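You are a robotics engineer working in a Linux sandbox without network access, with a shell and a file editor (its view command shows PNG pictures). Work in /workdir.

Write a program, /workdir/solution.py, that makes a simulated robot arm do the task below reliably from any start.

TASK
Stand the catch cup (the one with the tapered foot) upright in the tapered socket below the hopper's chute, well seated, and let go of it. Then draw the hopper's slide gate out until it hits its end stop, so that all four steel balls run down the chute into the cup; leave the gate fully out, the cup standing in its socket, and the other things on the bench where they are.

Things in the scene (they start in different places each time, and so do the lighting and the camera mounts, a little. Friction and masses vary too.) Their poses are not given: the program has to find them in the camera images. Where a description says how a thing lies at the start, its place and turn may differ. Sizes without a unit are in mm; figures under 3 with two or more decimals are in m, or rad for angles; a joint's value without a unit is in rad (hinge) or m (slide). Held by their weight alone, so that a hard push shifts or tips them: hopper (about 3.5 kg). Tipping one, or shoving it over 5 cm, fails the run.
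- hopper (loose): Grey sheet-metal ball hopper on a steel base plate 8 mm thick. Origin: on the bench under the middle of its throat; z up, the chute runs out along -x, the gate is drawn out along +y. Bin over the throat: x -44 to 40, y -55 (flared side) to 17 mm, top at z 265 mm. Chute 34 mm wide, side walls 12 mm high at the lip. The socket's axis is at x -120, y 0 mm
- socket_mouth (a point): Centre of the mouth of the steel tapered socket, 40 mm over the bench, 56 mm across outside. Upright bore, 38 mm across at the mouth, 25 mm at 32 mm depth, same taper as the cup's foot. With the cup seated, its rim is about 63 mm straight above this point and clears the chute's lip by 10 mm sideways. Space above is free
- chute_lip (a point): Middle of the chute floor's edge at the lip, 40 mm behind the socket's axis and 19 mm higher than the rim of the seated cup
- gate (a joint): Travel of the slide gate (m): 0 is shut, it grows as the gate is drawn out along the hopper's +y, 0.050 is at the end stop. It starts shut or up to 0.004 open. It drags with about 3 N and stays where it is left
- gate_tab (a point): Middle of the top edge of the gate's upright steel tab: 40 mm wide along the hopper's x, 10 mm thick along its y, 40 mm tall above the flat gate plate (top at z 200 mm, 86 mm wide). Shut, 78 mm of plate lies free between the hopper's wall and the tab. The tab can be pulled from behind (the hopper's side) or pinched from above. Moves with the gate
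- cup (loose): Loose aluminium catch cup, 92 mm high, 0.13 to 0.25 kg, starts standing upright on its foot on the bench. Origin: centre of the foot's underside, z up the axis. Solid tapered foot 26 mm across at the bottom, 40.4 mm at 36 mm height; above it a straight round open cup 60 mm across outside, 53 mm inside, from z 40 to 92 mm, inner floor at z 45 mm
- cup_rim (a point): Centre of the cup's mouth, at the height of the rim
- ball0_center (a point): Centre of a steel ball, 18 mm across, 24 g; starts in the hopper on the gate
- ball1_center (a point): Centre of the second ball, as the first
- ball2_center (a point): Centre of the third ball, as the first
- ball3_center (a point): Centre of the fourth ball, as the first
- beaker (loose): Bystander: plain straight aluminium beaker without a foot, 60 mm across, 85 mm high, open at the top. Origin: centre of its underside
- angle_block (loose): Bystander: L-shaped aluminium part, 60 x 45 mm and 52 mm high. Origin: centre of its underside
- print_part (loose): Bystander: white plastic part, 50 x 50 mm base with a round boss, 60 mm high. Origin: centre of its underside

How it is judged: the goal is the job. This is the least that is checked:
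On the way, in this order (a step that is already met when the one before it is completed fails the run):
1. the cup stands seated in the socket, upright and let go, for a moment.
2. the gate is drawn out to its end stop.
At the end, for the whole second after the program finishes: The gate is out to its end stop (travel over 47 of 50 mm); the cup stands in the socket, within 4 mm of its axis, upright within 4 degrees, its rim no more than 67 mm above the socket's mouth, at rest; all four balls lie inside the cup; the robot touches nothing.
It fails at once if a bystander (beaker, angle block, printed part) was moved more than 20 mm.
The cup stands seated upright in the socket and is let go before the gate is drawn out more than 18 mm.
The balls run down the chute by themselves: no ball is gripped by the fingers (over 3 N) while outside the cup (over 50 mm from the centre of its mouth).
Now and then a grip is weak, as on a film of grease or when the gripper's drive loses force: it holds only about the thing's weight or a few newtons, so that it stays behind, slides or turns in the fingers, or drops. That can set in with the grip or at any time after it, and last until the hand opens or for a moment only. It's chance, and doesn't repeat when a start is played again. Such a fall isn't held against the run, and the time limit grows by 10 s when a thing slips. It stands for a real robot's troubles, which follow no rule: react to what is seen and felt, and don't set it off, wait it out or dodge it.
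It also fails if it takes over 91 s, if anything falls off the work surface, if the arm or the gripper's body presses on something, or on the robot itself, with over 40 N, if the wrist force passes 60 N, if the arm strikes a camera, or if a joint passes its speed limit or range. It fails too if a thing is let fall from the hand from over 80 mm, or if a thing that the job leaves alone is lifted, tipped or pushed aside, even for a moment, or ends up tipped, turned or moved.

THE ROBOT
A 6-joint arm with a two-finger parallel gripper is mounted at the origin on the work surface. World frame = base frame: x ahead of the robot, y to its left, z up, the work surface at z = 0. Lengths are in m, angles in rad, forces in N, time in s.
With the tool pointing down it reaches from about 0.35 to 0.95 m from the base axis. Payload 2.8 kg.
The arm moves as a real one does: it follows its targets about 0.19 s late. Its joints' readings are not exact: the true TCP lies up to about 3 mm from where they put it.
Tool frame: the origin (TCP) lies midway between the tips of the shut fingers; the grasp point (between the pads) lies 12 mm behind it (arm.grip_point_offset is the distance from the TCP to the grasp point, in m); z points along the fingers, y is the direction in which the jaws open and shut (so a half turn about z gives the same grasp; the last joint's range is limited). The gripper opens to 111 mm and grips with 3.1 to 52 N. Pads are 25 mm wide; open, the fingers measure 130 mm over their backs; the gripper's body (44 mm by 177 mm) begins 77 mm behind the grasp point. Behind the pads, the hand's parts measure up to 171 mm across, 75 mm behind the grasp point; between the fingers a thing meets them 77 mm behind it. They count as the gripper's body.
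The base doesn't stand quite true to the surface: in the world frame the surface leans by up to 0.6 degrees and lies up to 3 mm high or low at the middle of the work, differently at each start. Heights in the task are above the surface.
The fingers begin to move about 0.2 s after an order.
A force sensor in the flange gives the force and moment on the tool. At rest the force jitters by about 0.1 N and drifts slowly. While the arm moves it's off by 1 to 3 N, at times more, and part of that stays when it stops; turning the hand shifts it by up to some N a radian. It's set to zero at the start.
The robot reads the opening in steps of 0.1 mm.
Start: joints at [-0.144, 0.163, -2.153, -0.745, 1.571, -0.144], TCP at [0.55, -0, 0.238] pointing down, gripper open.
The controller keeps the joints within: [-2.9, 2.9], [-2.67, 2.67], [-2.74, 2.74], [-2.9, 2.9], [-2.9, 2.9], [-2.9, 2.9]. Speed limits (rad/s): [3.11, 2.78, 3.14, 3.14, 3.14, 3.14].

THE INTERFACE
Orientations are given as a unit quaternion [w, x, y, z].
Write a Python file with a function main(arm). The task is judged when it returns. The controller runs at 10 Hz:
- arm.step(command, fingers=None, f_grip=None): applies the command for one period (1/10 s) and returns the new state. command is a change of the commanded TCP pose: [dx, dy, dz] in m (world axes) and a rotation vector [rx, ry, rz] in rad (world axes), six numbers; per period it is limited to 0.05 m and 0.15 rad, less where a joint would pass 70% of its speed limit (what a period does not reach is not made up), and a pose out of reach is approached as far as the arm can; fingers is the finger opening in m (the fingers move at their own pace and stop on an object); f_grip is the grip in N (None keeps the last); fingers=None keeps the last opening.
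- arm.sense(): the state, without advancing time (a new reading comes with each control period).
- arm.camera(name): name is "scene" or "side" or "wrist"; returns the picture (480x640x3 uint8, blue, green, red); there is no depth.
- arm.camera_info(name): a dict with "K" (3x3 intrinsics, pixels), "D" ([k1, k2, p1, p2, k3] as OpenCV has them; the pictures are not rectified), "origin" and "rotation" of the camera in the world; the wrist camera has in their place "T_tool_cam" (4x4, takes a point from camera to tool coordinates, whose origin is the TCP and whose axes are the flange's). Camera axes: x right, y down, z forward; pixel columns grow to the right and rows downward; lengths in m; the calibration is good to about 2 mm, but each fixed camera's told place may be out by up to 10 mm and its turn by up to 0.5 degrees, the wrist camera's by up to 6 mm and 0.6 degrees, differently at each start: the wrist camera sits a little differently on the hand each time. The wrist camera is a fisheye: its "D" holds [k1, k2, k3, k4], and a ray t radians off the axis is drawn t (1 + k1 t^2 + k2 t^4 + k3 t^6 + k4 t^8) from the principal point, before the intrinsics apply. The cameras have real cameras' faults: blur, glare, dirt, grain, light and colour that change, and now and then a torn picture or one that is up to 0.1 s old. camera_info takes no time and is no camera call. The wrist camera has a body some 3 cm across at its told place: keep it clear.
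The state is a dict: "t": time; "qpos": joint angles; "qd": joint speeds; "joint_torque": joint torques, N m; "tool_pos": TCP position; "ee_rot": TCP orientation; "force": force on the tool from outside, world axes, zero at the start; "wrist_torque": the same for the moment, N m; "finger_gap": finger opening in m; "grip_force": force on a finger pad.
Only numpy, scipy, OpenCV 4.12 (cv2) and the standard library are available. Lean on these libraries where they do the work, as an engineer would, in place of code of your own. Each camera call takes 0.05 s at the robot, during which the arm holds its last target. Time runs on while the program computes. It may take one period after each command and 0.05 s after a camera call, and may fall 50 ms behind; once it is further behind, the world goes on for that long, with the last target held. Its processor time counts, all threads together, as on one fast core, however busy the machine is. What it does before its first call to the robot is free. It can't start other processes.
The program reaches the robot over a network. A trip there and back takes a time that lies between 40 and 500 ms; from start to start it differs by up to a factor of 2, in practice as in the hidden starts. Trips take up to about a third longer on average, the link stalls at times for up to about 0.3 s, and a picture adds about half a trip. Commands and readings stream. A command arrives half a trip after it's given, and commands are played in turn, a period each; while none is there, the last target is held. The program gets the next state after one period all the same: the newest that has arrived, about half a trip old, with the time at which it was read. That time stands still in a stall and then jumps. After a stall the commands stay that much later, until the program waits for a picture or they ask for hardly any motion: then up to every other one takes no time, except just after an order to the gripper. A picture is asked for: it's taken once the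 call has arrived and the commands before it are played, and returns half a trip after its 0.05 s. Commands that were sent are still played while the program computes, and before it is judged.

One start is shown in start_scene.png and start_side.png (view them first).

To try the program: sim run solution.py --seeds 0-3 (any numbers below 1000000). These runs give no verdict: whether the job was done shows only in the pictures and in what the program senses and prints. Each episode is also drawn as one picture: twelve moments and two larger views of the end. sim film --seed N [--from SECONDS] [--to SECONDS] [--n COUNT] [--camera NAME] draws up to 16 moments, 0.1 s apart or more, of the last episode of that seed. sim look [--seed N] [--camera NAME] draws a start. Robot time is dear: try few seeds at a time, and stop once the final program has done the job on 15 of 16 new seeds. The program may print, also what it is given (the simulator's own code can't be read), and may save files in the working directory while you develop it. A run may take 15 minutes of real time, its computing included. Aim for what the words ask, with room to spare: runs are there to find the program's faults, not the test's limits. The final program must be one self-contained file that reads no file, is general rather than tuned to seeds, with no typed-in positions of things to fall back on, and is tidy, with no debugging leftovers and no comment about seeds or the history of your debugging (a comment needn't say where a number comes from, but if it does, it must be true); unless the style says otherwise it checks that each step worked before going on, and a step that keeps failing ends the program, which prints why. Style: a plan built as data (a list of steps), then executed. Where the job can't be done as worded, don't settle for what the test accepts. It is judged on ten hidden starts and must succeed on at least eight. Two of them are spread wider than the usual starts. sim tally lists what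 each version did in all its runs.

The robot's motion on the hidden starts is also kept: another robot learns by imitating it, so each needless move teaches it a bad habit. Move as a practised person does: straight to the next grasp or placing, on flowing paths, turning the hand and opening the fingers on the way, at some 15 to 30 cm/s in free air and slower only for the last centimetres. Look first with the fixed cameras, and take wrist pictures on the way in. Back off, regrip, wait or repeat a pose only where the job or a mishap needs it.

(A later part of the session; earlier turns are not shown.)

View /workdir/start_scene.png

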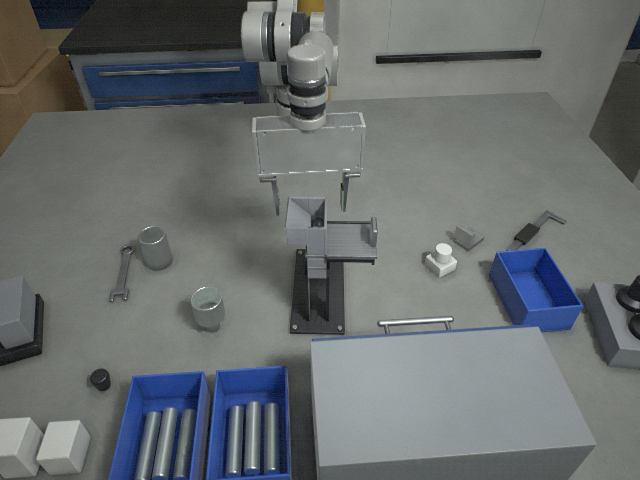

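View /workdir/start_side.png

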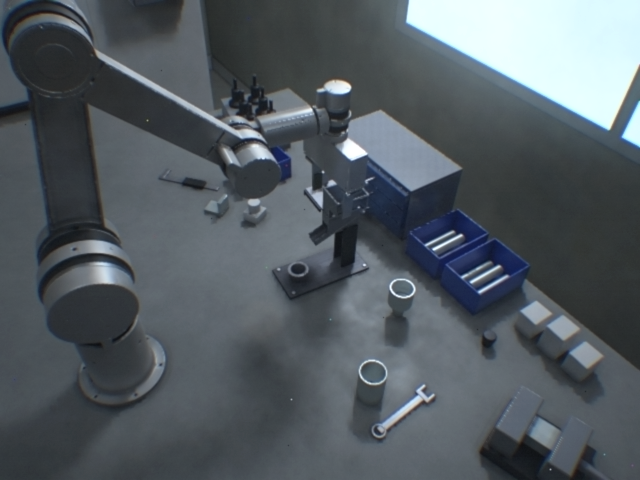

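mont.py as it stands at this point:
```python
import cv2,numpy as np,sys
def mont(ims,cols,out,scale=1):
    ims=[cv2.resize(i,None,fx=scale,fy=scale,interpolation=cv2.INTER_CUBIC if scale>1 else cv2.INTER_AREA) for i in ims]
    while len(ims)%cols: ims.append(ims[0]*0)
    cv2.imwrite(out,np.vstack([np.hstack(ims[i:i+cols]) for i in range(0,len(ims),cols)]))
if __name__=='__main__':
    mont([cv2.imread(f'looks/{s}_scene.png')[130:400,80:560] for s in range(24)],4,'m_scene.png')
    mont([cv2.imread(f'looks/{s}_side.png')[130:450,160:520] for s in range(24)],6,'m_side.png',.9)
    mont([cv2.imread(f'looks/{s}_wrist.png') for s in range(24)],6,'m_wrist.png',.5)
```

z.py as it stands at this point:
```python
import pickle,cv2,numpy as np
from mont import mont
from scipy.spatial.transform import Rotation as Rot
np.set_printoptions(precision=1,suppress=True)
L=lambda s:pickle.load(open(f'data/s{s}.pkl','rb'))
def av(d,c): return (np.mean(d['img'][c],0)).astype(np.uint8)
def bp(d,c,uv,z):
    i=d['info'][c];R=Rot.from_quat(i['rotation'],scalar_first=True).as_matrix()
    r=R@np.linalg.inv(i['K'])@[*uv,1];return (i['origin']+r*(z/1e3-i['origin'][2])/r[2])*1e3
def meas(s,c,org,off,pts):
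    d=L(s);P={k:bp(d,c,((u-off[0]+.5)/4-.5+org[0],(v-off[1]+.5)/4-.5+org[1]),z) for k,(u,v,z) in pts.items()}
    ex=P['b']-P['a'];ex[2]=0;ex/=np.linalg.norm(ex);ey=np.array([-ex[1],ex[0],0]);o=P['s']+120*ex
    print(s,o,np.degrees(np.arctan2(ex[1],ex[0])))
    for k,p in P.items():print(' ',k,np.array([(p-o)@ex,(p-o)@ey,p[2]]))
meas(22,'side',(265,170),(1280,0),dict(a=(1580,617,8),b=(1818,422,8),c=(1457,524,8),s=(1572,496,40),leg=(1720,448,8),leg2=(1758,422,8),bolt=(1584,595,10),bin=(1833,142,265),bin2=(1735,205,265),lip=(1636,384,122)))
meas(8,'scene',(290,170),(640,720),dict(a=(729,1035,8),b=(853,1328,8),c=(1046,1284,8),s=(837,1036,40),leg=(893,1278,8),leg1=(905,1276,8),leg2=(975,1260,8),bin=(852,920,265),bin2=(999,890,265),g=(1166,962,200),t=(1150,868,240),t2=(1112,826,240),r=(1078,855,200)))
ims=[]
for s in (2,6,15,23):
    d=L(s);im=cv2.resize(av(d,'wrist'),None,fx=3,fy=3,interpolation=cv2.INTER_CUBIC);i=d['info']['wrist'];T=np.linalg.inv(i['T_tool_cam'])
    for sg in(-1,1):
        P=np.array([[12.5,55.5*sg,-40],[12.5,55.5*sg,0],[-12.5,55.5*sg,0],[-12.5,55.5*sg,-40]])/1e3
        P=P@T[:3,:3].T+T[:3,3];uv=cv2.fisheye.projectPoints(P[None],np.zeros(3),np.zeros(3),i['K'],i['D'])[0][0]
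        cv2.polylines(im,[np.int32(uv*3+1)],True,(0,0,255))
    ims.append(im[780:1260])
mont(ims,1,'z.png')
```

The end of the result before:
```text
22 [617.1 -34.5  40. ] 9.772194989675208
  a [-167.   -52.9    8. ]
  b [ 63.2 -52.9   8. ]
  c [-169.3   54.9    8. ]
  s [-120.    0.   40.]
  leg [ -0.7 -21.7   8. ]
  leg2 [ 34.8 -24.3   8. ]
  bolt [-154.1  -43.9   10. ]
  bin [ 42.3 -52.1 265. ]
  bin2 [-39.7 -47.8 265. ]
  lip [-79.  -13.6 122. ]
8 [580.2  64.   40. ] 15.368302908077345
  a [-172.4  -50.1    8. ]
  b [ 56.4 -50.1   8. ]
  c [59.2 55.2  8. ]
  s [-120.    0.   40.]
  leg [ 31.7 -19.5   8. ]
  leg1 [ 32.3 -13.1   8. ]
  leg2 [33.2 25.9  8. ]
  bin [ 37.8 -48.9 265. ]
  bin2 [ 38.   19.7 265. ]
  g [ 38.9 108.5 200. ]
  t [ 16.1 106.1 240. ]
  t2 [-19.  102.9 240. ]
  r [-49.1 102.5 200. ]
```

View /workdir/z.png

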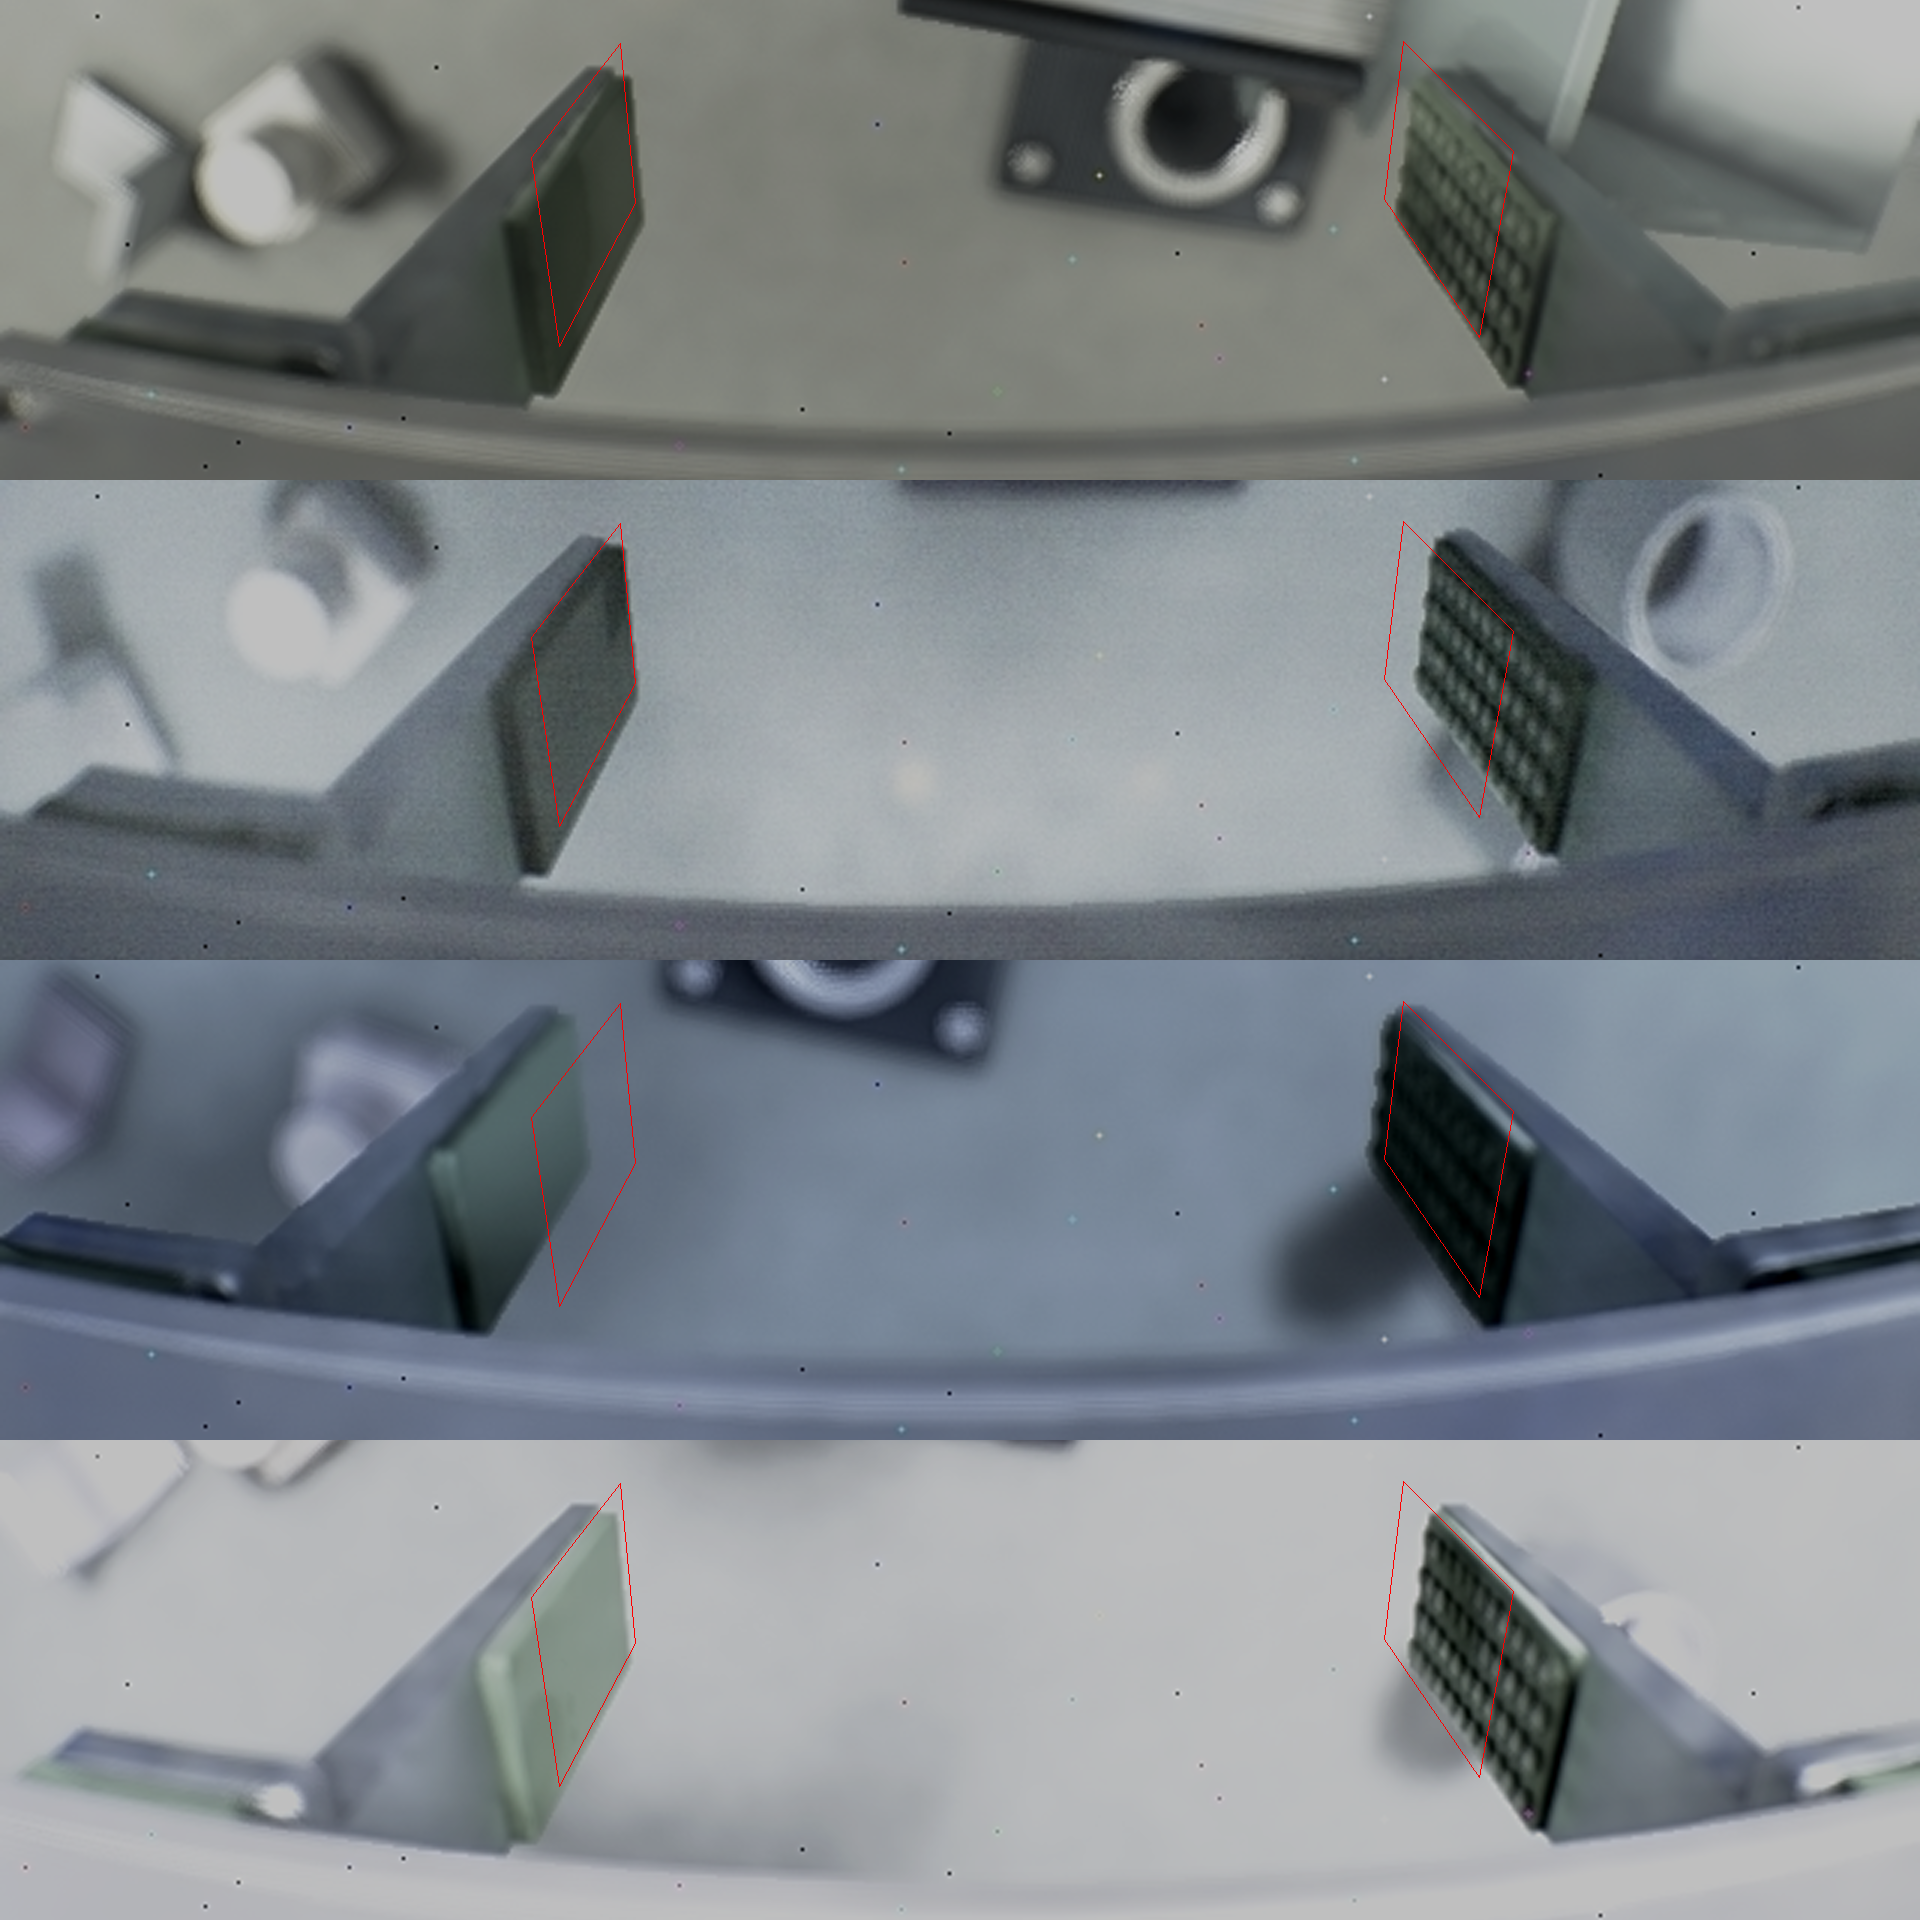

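```bash
cd /workdir; cat > vis.py <<'E'
"""Seat the catch cup in the hopper's socket, then draw the hopper's gate out to its end stop.

Things are found by fitting their outlines to the edges in the pictures. The job itself is the
list of steps in PLAN at the end of the file.
"""
from collections import namedtuple

import cv2
import numpy as np
from scipy.spatial.transform import Rotation

cv2.setNumThreads(1)

MM = 1e-3
DEG = np.pi / 180
UP = np.array([0.0, 0.0, 1.0])


class StepFailed(Exception):
    """A step's check did not pass; the message says why."""


# ---------------------------------------------------------------- poses (4x4 matrices)

def pose(position=(0, 0, 0), rotvec=(0, 0, 0)):
    T = np.eye(4)
    T[:3, :3] = cv2.Rodrigues(np.array(rotvec, float))[0]
    T[:3, 3] = position
    return T


def quat_pose(position, quat):
    return pose(position, Rotation.from_quat(quat, scalar_first=True).as_rotvec())


def rotvec_of(R):
    return Rotation.from_matrix(R).as_rotvec()


def apply(T, points):
    return np.asarray(points) @ T[:3, :3].T + T[:3, 3]


def moved(T, shift, turn=(0, 0, 0)):
    """T shifted, and turned about its own origin, along the axes of its parent frame."""
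    out = pose(T[:3, 3] + shift, turn)
    out[:3, :3] = out[:3, :3] @ T[:3, :3]
    return out


def unit(v):
    return v / (np.linalg.norm(v, axis=-1, keepdims=True) + 1e-12)


def grid(reach, step):
    """Level offsets that cover a square."""
    ticks = np.arange(-round(reach / step), round(reach / step) + 1) * step
    return np.stack(np.meshgrid(ticks, ticks, [0.0]), -1).reshape(-1, 3)


inv = np.linalg.inv
norm = np.linalg.norm


# ---------------------------------------------------------------- shapes (sizes in mm)
# An outline is an array with a row per edge point: its place (m) and the edge's direction.

def polyline(*corners, spacing=4.0):
    rows = []
    for a, b in zip(np.array(corners[:-1], float), np.array(corners[1:], float)):
        n = max(1, int(norm(b - a) / spacing))
        rows += [np.r_[(a + (b - a) * (i + 0.5) / n) * MM, unit(b - a)] for i in range(n)]
    return np.array(rows)


def circle(x, z, radius, spacing=4.0):
    a = np.linspace(0, 2 * np.pi, int(2 * np.pi * radius / spacing), endpoint=False)
    c, s = np.cos(a), np.sin(a)
    return np.c_[(x + radius * c) * MM, radius * s * MM, z * MM + 0 * a, -s, c, 0 * a]


def rectangle(x0, x1, y0, y1, z, spacing=4.0):
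    return polyline((x0, y0, z), (x1, y0, z), (x1, y1, z), (x0, y1, z), (x0, y0, z), spacing=spacing)


class Boxes:
    """A shape made of boxes (x0, x1, y0, y1, z0, z1), with the edges that show well."""

    def __init__(self, boxes, edges):
        boxes = np.array(boxes, float) * MM
        self.low, self.high = boxes[:, 0::2], boxes[:, 1::2]
        self.edges = np.vstack(edges)

    def outline(self, eye):
        return self.edges

    def hides(self, points, eye):
        ray = (eye - points)[:, None] + 1e-9
        a = (self.low + 0.6 * MM - points[:, None]) / ray
        b = (self.high - 0.6 * MM - points[:, None]) / ray
        enter, leave = np.minimum(a, b).max(2), np.maximum(a, b).min(2)
        return (np.maximum(enter, 0) < np.minimum(leave, 1)).any(1)

    def distance(self, points):
        outside = np.maximum(self.low - points[:, None], points[:, None] - self.high)
        return norm(np.maximum(outside, 0), axis=2).min(1)


class Vessel:
    """A round open vessel; `sections` are its outer cones (z0, r0, z1, r1), lowest first."""

    def __init__(self, sections, bore, floor):
        self.sections = sections
        self.z, self.r = np.reshape(sections, (-1, 2)).T * MM
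        self.bore, self.floor = bore * MM, floor * MM
        top, radius = sections[-1][2:]
        self.rings = [circle(0, top, radius), circle(0, top, bore), circle(0, floor, bore)]
        self.rings += [circle(0, z0, r0) for z0, r0, _, _ in sections]

    def outline(self, eye):
        edges = list(self.rings)
        bearing, away = np.arctan2(eye[1], eye[0]), norm(eye[:2]) / MM
        for z0, r0, z1, r1 in self.sections:
            radius = r0 + (r1 - r0) * (eye[2] / MM - z0) / (z1 - z0)
            if abs(radius) < away:
                for a in bearing + np.arccos(radius / away) * np.array([-1, 1]):
                    c, s = np.cos(a), np.sin(a)
                    edges.append(polyline((r0 * c, r0 * s, z0), (r1 * c, r1 * s, z1)))
        return np.vstack(edges)

    def hides(self, points, eye):
        ray = unit(eye - points)
        nearest = ((UP * self.z[-1] / 2 - points) * ray).sum(1)
        along = np.maximum(nearest[:, None] + np.arange(-56, 57, 2.5) * MM, 2 * MM)
        p = points[:, None] + along[..., None] * ray[:, None]
        r, z = np.hypot(p[..., 0], p[..., 1]), p[..., 2]
        solid = r < np.interp(z, self.z, self.r, 0, 0) - 0.3 * MM
        return (solid & ((r > self.bore + 0.3 * MM) | (z < self.floor))).any(1)

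    def distance(self, points):
        radial = np.hypot(points[:, 0], points[:, 1]) - self.r[-1]
        axial = np.maximum(-points[:, 2], points[:, 2] - self.z[-1])
        return np.hypot(np.maximum(radial, 0), np.maximum(axial, 0))

M = dict(bx0=-170, bx1=60, by=52.5, lx0=0, lx1=35, ly=23, wall=3, gx0=-45, gx1=41, gy=107, rx0=-50, rx1=46, rz=197, ry=100,
         tx0=-20, tx1=20, ty=95, ez=228, cz=150, so=28, si=19, wy=3,
         px=12.5, pz=0, py=0, f0=5, f1=9.5, fx0=12, fx1=12, hx=22, hz=88.5, kx=12)
import os, json
if os.path.exists('M.json'): M.update(json.load(open('M.json')))

def hand_shape(gap):
    globals().update(M)
    g = gap / MM / 2
    boxes = [(-22, hx, -88.5, 88.5, -190, -hz)]
    edges = [polyline((hx, -60, -hz), (hx, 45, -hz))]
    for s in (-1, 1):
        boxes.append((-12.5, 12.5, *sorted((s * g, s * (g + 5))), -88.5, 0))
        edges.append(polyline((9, s * (g+py), pz), (-px, s * (g+py), pz), (-px, s * (g+py), -48), spacing=2))
        edges.append(polyline((fx0, s * (g + f0), 0), (fx1, s * (g + f1), -70), spacing=3))
    return Boxes(boxes, edges)

def build():
  globals().update(M)
  return {
    "hopper": Boxes(
        [(bx0, bx1, -by, by, 0, 8), (-140, -100, -20, 20, 8, 39),
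         (lx0, lx1, -ly, -17, 8, 160), (lx0, lx1, 17, ly, 8, 160),
         (-44, 40, -17, 17, 150, 265), (-44, 40, -55, -17, ez, 265),
         (-80, -62, -17, 17, 120, 134), (-62, -30, -17, 17, 128, 142), (rx0, rx1, 17, ry, 190, rz)],
        [rectangle(bx0, bx1, -by, by, 8, 6), rectangle(bx0, bx1, -by, by, 0, 6),
         circle(-120, 40, so, 3), circle(-120, 40, si, 3),
         rectangle(-44, 40, -55, 17, 265), rectangle(-44 + wall, 40 - wall, -55 + wy, 17 - wall, 265, 6),
         polyline((-80, -17, 122), (-80, 17, 122)),
         *[polyline((-80, y, 134), (-44, y, cz)) for y in (-17, 17)],
         *[polyline((x, 17, 265), (x, 17, 202), spacing=6) for x in (-44, 40)],
         *[polyline((x, -55, 265), (x, -55, ez), (x, -20, ez), spacing=6) for x in (-44, 40)],
         *[polyline((x, 20, rz), (x, ry, rz)) for x in (rx0, rx1)],
         *[polyline((x, y, 10), (x, y, 140), spacing=8) for x in (lx0, lx1) for y in (-ly, ly)]]),
    "gate": Boxes(
        [(gx0, gx1, -10, gy, 197, 200), (tx0, tx1, ty, ty + 10, 200, 240)],
        [polyline((gx0, 20, 200), (gx0, gy, 200), (gx1, gy, 200), (gx1, 20, 200)),
         rectangle(tx0, tx1, ty, ty + 10, 240, 3),
         *[polyline((x, y, 202), (x, y, 238), spacing=6) for x in (tx0, tx1) for y in (ty, ty + 10)]]),
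    "cup": Vessel([(0, 13, 36, 20.2), (40, 30, 92, 30)], bore=26.5, floor=45),
    "beaker": Vessel([(0, 30, 85, 30)], bore=26.5, floor=4),
  }
SHAPES = build()


# ---------------------------------------------------------------- pictures

def sample(image, uv):
    uv = np.asarray(uv, np.float32)
    return cv2.remap(image, uv, None, cv2.INTER_LINEAR, borderValue=0)


class Picture:
    """One camera picture, reduced to its edges, with the hand's pose at that moment."""

    def __init__(self, camera, image, info, state):
        self.camera, self.K, self.D = camera, info["K"], info["D"]
        self.tool = quat_pose(state["tool_pos"], state["ee_rot"])
        self.hand = hand_shape(state["finger_gap"])
        close = camera == "wrist"
        image = np.sqrt((cv2.medianBlur(image, 3) if close else image) + np.float32(4))
        image = cv2.GaussianBlur(image, (0, 0), 1.3 if close else 0.8)
        gx, gy = cv2.Scharr(image, -1, 1, 0), cv2.Scharr(image, -1, 0, 1)
        xx, xy, yy = (cv2.transform(p, np.ones((1, 3))) for p in (gx * gx, gx * gy, gy * gy))
        grain = max(float(np.median((xx + yy)[::4, ::4])), 0.5)
        self.tensor = cv2.merge([xx, xy, yy]) / grain
        strength = xx + yy + 6 * grain
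        self.direction = cv2.merge([(xx - yy) / strength, 2 * xy / strength])
        self.blurred = {}

    def project(self, p):
        """Pixels of points given in the camera's frame."""
        x, y, z = p[..., 0], p[..., 1], np.maximum(p[..., 2], 1e-3)
        k = [float(d) for d in self.D]
        if self.camera == "wrist":
            r = np.sqrt(x * x + y * y) + 1e-9
            t = np.arctan2(r, z)
            s = t * t
            scale = t * (1 + s * (k[0] + s * (k[1] + s * (k[2] + s * k[3])))) / r
            x, y = x * scale, y * scale
        else:
            x, y = x / z, y / z
            if any(k):
                s = x * x + y * y
                scale = 1 + s * (k[0] + s * (k[1] + s * k[4])) + 2 * (k[2] * y + k[3] * x)
                x, y = x * scale + k[3] * s, y * scale + k[2] * s
        (fx, _, cx), (_, fy, cy) = self.K[:2].tolist()
        return np.stack([fx * x + cx, fy * y + cy], -1)

    def trace(self, points, directions):
        """Pixels and edge normals of an outline given in the camera's frame."""
        uv = self.project(points)
        along = unit(self.project(points + 1e-4 * directions) - uv)
        return uv, np.c_[-along[:, 1], along[:, 0]]

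    def agreement(self, uv, normals, blur):
        """For each row of pixels, the summed evidence for edges with these normals."""
        if blur not in self.blurred:
            self.blurred[blur] = cv2.GaussianBlur(self.direction, (0, 0), blur)
        nx, ny = normals.T
        wanted = np.c_[nx * nx - ny * ny, 2 * nx * ny].astype(np.float32)
        return sample(self.blurred[blur], uv).reshape(len(uv), -1) @ wanted.ravel()

    def nearest_edges(self, uv, normals, reach):
        """Distance along each normal to the best edge nearby, and a weight for it."""
        steps = np.arange(-reach, reach + 0.01, 0.5)
        line = uv[:, None] + steps[:, None] * normals[:, None]
        along = (normals[:, ::-1] * [1, -1])[:, None]
        tensor = sum(sample(self.tensor, line + k * along) for k in (-1.5, 0, 1.5)) / 3
        nx, ny = normals.T
        across = np.einsum("nsk,nk->ns", tensor, np.c_[nx * nx - ny * ny, 4 * nx * ny, ny * ny - nx * nx])
        edge = np.sqrt(np.maximum(across, 0))
        before, peak, after = edge[:, :-2], edge[:, 1:-1], edge[:, 2:]
        merit = np.sqrt(peak) * (peak > before) * (peak >= after) * np.exp(-1.5 * (steps[1:-1] / reach) ** 2)
        best = np.arange(len(uv)), merit.argmax(1)
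        a, b, c = before[best], peak[best], after[best]
        offset = steps[1:-1][best[1]] + np.clip(0.25 * (a - c) / (a - 2 * b + c - 1e-9), -0.5, 0.5)
        return offset, (merit[best] > 0) * b * b / (b * b + 9)


# ---------------------------------------------------------------- what is known of the scene

class Scene:
    """Poses of the cameras and the things, with their joint covariance.

    The wrist camera's pose is relative to the tool and the gate's to the hopper.
    """

    FRAMES = ("scene", "side", "wrist", "hopper", "gate", "cup", "beaker")

    def __init__(self, infos):
        self.poses = {}
        self.slot = {name: slice(6 * i, 6 * i + 6) for i, name in enumerate(self.FRAMES)}
        self.cov = np.eye(6 * len(self.FRAMES)) * 1e-12
        for name in ("scene", "side"):
            self.put(name, quat_pose(infos[name]["origin"], infos[name]["rotation"]), 5 * MM, 0.25 * DEG)
        self.put("wrist", np.array(infos["wrist"]["T_tool_cam"]), 3 * MM, 0.3 * DEG)

    def put(self, name, T, shift, turn):
        """Set a pose afresh, with the standard deviations of its place and its turn."""
        self.poses[name] = T
        self.cov[self.slot[name], :] = self.cov[:, self.slot[name]] = 0
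        self.loosen(name, shift, turn)

    def loosen(self, name, shift, turn):
        spread = np.r_[np.ones(3) * shift, np.ones(3) * turn]
        self.cov[self.slot[name], self.slot[name]] += np.diag(spread ** 2 + 1e-12)

    def world(self, name, picture=None, poses=None):
        poses = poses or self.poses
        if name == "hand":
            return picture.tool
        if name == "wrist":
            return picture.tool @ poses[name]
        return poses["hopper"] @ poses[name] if name == "gate" else poses[name]

    def visible(self, picture, name):
        """The part of a thing's outline that the picture can show, in the thing's frame."""
        shapes = {n: s for n, s in SHAPES.items() if n in self.poses} | {"hand": picture.hand}
        camera, T = self.world(picture.camera, picture), self.world(name, picture)
        edges = shapes[name].outline(apply(inv(T), camera[:3, 3]))
        local = apply(inv(camera) @ T, edges[:, :3])
        inside = (np.abs(picture.project(local) - [320, 240]) < [314, 234]).all(1)
        edges = edges[inside & (local[:, 2] > 0.04)]
        for other, shape in shapes.items():
            back = inv(self.world(other, picture))
            edges = edges[~shape.hides(apply(back @ T, edges[:, :3]), apply(back, camera[:3, 3]))]
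        return edges

    def scores(self, pictures, names, offsets=np.zeros((1, 3)), blur=1.0, thin=1):
        """How well the things' outlines lie on edges (-1 to 1), at each world offset."""
        total, count = np.zeros(len(offsets)), 10 / thin
        for picture in pictures:
            back = inv(self.world(picture.camera, picture))
            shifts = (offsets @ back[:3, :3].T).astype(np.float32)[:, None]
            for name in names:
                edges, T = self.visible(picture, name)[::thin], back @ self.world(name, picture)
                if len(edges):
                    points = apply(T, edges[:, :3])
                    _, normals = picture.trace(points, edges[:, 3:] @ T[:3, :3].T)
                    total += picture.agreement(picture.project(points.astype(np.float32) + shifts), normals, blur)
                    count += len(edges)
        return total / count

    def search(self, pictures, names, starts, offsets, blur, thin=1):
        """Try the first thing at each start and offset. Leaves it at the best pose and returns
        the best (score, pose) of each start, highest first."""
        found = []
        for start in starts:
            self.poses[names[0]] = start
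            scores = self.scores(pictures, names, offsets, blur, thin)
            found.append((scores.max(), moved(start, offsets[scores.argmax()])))
        found.sort(key=lambda f: -f[0])
        self.poses[names[0]] = found[0][1]
        return found

    def aim(self, picture, names, reach, step, blur):
        """Slide a camera across its line of sight until the things' outlines lie on edges."""
        slides = grid(reach, step)
        R = self.world(picture.camera, picture)[:3, :3]
        best = slides[self.scores([picture], names, -slides @ R.T, blur).argmax()]
        self.poses[picture.camera] = self.poses[picture.camera] @ pose(best)

    def fit(self, sightings, prior, reaches=(4, 3, 2.5, 2.5)):
        """Robust Gauss-Newton fit of all poses to (picture, thing) pairs; `prior` holds the
        poses that the covariance belongs to."""
        prior = self.poses | prior
        stiffness = inv(self.cov)
        outlines = [(picture, name, self.visible(picture, name)) for picture, name in sightings]
        for reach in reaches:
            drift = np.zeros(len(stiffness))
            for frame, T in self.poses.items():
                was = prior[frame]
                drift[self.slot[frame]] = np.r_[T[:3, 3] - was[:3, 3], rotvec_of(T[:3, :3] @ was[:3, :3].T)]
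            H, g = stiffness.copy(), -stiffness @ drift
            for picture, name, edges in outlines:
                if len(edges):
                    J, miss, weight = self._linearise(picture, name, edges, reach)
                    H += J.T @ (J * weight[:, None])
                    g += J.T @ (miss * weight)
            change = np.linalg.solve(H, g)
            for frame, T in self.poses.items():
                self.poses[frame] = moved(T, *change[self.slot[frame]].reshape(2, 3))
        self.cov = inv(H)

    def _linearise(self, picture, name, edges, reach):
        def in_camera(poses):
            return inv(self.world(picture.camera, picture, poses)) @ self.world(name, picture, poses)

        scale = 2.0 if picture.camera == "wrist" else 1.0
        T = in_camera(self.poses)
        points = apply(T, edges[:, :3])
        uv, normals = picture.trace(points, edges[:, 3:] @ T[:3, :3].T)
        miss, weight = picture.nearest_edges(uv, normals, reach * scale)
        weight = weight / (1 + (miss / (0.4 * reach * scale)) ** 2) ** 2 / (2 * scale) ** 2
        h = 1e-6
        slope = np.stack([((picture.project(points + d) - uv) * normals).sum(1) / h for d in h * np.eye(3)], 1)
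        J = np.zeros((len(edges), len(self.cov)))
        for frame in {picture.camera, name, "hopper" if name == "gate" else name} - {"hand"}:
            for i, d in enumerate(h * np.eye(6)):
                nudged = in_camera(self.poses | {frame: moved(self.poses[frame], d[:3], d[3:])})
                J[:, self.slot[frame].start + i] = (apply(nudged - T, edges[:, :3]) * slope).sum(1) / h
        return J, miss, weight


def calibrate_wrist(scene, picture):
    """Correct the wrist camera's place on the hand from where it sees the fingers."""
    prior = dict(scene.poses)
    scene.aim(picture, ["hand"], 8 * MM, 0.7 * MM, 3.0)
    scene.fit([(picture, "hand")], prior, (6, 5, 4, 3, 2.5, 2.5))
    return scene.scores([picture], ["hand"])[0]


def find_hopper(scene, fixed, wrist):
    """Search the arm's reach for the hopper, its chute towards the robot."""
    parts = ["hopper", "gate"]
    scene.put("gate", pose((0, 2 * MM, 0)), np.array([0, 2, 0]) * MM, 0)
    prior = dict(scene.poses)
    starts = [pose((0.66, 0, 0), UP * yaw * DEG) for yaw in range(-60, 61, 6)]
    rough = scene.search(fixed, parts, starts, grid(0.24, 0.012), 3.0, thin=5)
    starts = [moved(T, 0, UP * yaw * DEG) for _, T in rough[:3] for yaw in (-2, 2)]
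    scene.search(fixed, parts, starts, grid(0.012, 0.004), 2.0, thin=2)
    T = scene.poses["hopper"]
    scene.put("hopper", T, np.array([30, 30, 2.5]) * MM, np.array([0.3, 0.3, 10]) * DEG)
    prior["hopper"] = T
    for picture in fixed:
        scene.aim(picture, parts, 16 * MM, 2 * MM, 1.0)
    scene.fit([(p, n) for p in fixed for n in parts], prior)
    prior = dict(scene.poses)
    starts = [moved(prior["hopper"], 0, UP * yaw * DEG) for yaw in (-1.5, 0, 1.5)]
    scene.search([wrist], parts, starts, grid(0.015, 0.0015), 3.0, thin=2)
    scene.fit([(wrist, n) for n in parts], prior, (5, 4, 3, 2.5, 2.5))
    return prior["hopper"]
E
cat > t1.py <<'E'
import os;os.environ['OPENBLAS_NUM_THREADS']='1'
import pickle,time,sys
from vis import *
from mont import mont
np.set_printoptions(precision=1,suppress=True,linewidth=200)
L=lambda s:pickle.load(open(f'data/s{s}.pkl','rb'))
def draw(sc,p,im,names,z=1):
    im=np.uint8(255*(im/max(np.percentile(im,99),1)).clip(0,1)**.7);im=cv2.resize(im,None,fx=z,fy=z,interpolation=cv2.INTER_CUBIC)
    for n in names:
        e=sc.visible(p,n);uv=p.project(apply(inv(sc.world(p.camera,p))@sc.world(n,p),e[:,:3]))
        for u in uv: cv2.circle(im,tuple(np.int32(np.round(((u+.5)*z-.5)*8))),8,dict(cup=(0,255,0),gate=(0,255,255),beaker=(255,0,255)).get(n,(0,0,255)),-1,cv2.LINE_AA,3)
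    return im
def go(s):
    d=L(s);t=time.process_time()
    P={c:Picture(c,d['img'][c][0],d['info'][c],d['state']) for c in d['img']}
    sc=Scene(d['info']);h=calibrate_wrist(sc,P['wrist']);T0=find_hopper(sc,[P['scene'],P['side']],P['wrist'])
    T=sc.poses['hopper']
    print(s,'%.2fs hand %.2f'%(time.process_time()-t,h),(sc.poses['wrist']-d['info']['wrist']['T_tool_cam'])[:3,3]*1e3,'hop',T[:3,3]*1e3,rotvec_of(T[:3,:3])/DEG,'d',(T-T0)[:3,3]*1e3,'g %.1f'%(sc.poses['gate'][1,3]*1e3),['%.2f'%sc.scores([p],['hopper','gate'])[0] for p in P.values()])
    return d,P,sc
if __name__=='__main__':
    o={c:[] for c in('scene','side','wrist')}
    for s in range(24):
        d,P,sc=go(s)
        for c in o:o[c].append(draw(sc,P[c],d['img'][c][0],['hopper','gate']+['hand']*(c=='wrist')))
    mont([o['wrist'][i] for i in (0,1,2,3,4,6,9,13,15)],3,'z.png')
E
python3 t1.py
```

View /workdir/z.png

```text
0 0.34s hand 0.68 [ 1.2 -1.9  3.4] hop [566.9 -49.8  -0.4] [  0.4   0.  -13.9] d [ 5.9  2.8 -0.5] g 3.1 ['0.47', '0.63', '0.52']
1 0.36s hand 0.61 [-0.   3.5  2.5] hop [592.5  10.6  -2.5] [ 0.1  0.1 21.4] d [-2.7  3.8 -0.2] g 1.9 ['0.68', '0.58', '0.50']
2 0.34s hand 0.59 [ 2.1 -1.8  1.3] hop [588.7 -89.1  -0.2] [  0.3  -0.2 -11.4] d [-8.8 -6.  -0.6] g 1.8 ['0.62', '0.63', '0.65']
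3 0.33s hand 0.39 [ 4.4 -0.6  2.5] hop [563.2  33.7  -1.7] [-0.1 -0.3  8.5] d [ 0.4  2.5 -1. ] g 0.6 ['0.62', '0.59', '0.45']
4 0.35s hand 0.65 [-3.  -0.3  0.3] hop [615.4 -20.2  -1.4] [  0.    0.1 -10.9] d [ 8.2  7.8 -1.1] g 2.7 ['0.67', '0.61', '0.51']
5 0.34s hand 0.54 [-5.9 -0.9  0.2] hop [570.1  26.7  -1.4] [  0.3  -0.1 -12.8] d [-0.9  1.4 -1.8] g 1.5 ['0.48', '0.63', '0.49']
6 0.33s hand 0.40 [4.7 0.  4.1] hop [672.8 -30.7  -0.3] [0.1 0.  0.1] d [ 0.4 -2.9  0.1] g 2.3 ['0.59', '0.60', '0.61']
7 0.33s hand 0.31 [6.2 2.8 2.7] hop [669.2 -42.6   0.3] [ 0.1 -0.2 -5.3] d [ 9.9 -7.2  0.9] g 1.7 ['0.54', '0.60', '0.66']
8 0.34s hand 0.59 [-0.3  1.2  2.1] hop [560.9  68.4  -0.9] [ 0.  -0.  15.5] d [-7.8  5.6  0. ] g 2.4 ['0.63', '0.64', '0.62']
9 0.33s hand 0.62 [-1.5 -2.8  3.4] hop [642.7   1.8  -1.7] [ 0.1 -0.1 14.5] d [ 1.6 -5.  -0.8] g 2.6 ['0.58', '0.70', '0.65']
10 0.32s hand 0.64 [1.6 2.5 3.2] hop [596.4  -2.9  -1.3] [ 0.1 -0.2 -8.5] d [ -2.3 -10.4  -1.8] g 2.3 ['0.64', '0.63', '0.43']
11 0.32s hand 0.71 [ 2.8 -1.   1.2] hop [642.2  46.4   0.5] [ 0.  -0.  17.5] d [-1.6  5.1  0.6] g 2.7 ['0.58', '0.63', '0.58']
12 0.34s hand 0.63 [-3.5  1.2  3.5] hop [632.7  73.1  -0.8] [-0.2 -0.1 -8.1] d [ 1.9 -3.8  0.6] g 1.3 ['0.49', '0.65', '0.76']
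13 0.33s hand 0.64 [-1.4 -3.2  2.2] hop [615.6 -38.7   0.5] [ 0.1  0.1 -4.6] d [1.4 0.3 0.4] g 1.2 ['0.62', '0.65', '0.58']
14 0.33s hand 0.67 [ 0.5 -2.6  2.6] hop [657.2 -62.8  -1.8] [-0.1 -0.3 18.4] d [ 1.2 -0.7 -1.3] g 1.7 ['0.44', '0.71', '0.67']
15 0.32s hand 0.62 [-3.2  5.   4.2] hop [638.9  11.5  -1.8] [  0.    0.1 -12.2] d [ 1.7  2.8 -0.6] g 1.2 ['0.56', '0.70', '0.59']
16 0.34s hand 0.69 [ 0.5 -0.2  4.4] hop [ 638.1 -120.7   -0.4] [-0.1  0.  -0.2] d [-7.4 -2.9 -0.4] g 0.7 ['0.62', '0.61', '0.72']
17 0.31s hand 0.52 [-4.8  0.4  3.4] hop [646.7 -28.3  -0.1] [ 0.1 -0.1  0.3] d [-3.3 -2.2  0.5] g 1.8 ['0.61', '0.58', '0.64']
18 0.32s hand 0.47 [ 1.4 -0.8  3.3] hop [546.4 -57.8   1.4] [  0.1  -0.  -11.8] d [-7.4 -6.   1. ] g 1.5 ['0.67', '0.61', '0.42']
19 0.32s hand 0.64 [-0.4  2.3  1.8] hop [ 538.3 -127.    -0.3] [-0.1 -0.2 21.2] d [-1.8 -0.1 -1.4] g -0.0 ['0.61', '0.69', '0.58']
20 0.34s hand 0.68 [-2.4 -0.4  3.8] hop [629.9 -95.6  -1.8] [-0.2  0.   4.9] d [-1.6  6.1 -2. ] g 2.0 ['0.62', '0.64', '0.70']
21 0.35s hand 0.71 [-4.  -1.   3.6] hop [665.6  40.4  -1.3] [ 0.   0.  -9.7] d [ 3.5  4.8 -0.3] g 2.0 ['0.39', '0.55', '0.61']
22 0.34s hand 0.52 [ 0.3 -1.4  1.9] hop [619.9 -34.4  -0.9] [-0.1 -0.1 10. ] d [-1.5 -5.4 -0.6] g 1.6 ['0.59', '0.62', '0.49']
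23 0.34s hand 0.50 [-0.7 -0.3  2.8] hop [675.6  -3.    0. ] [-0.1  0.1 -9.4] d [ 6.1 -3.1  1.1] g 2.2 ['0.53', '0.65', '0.73']
```

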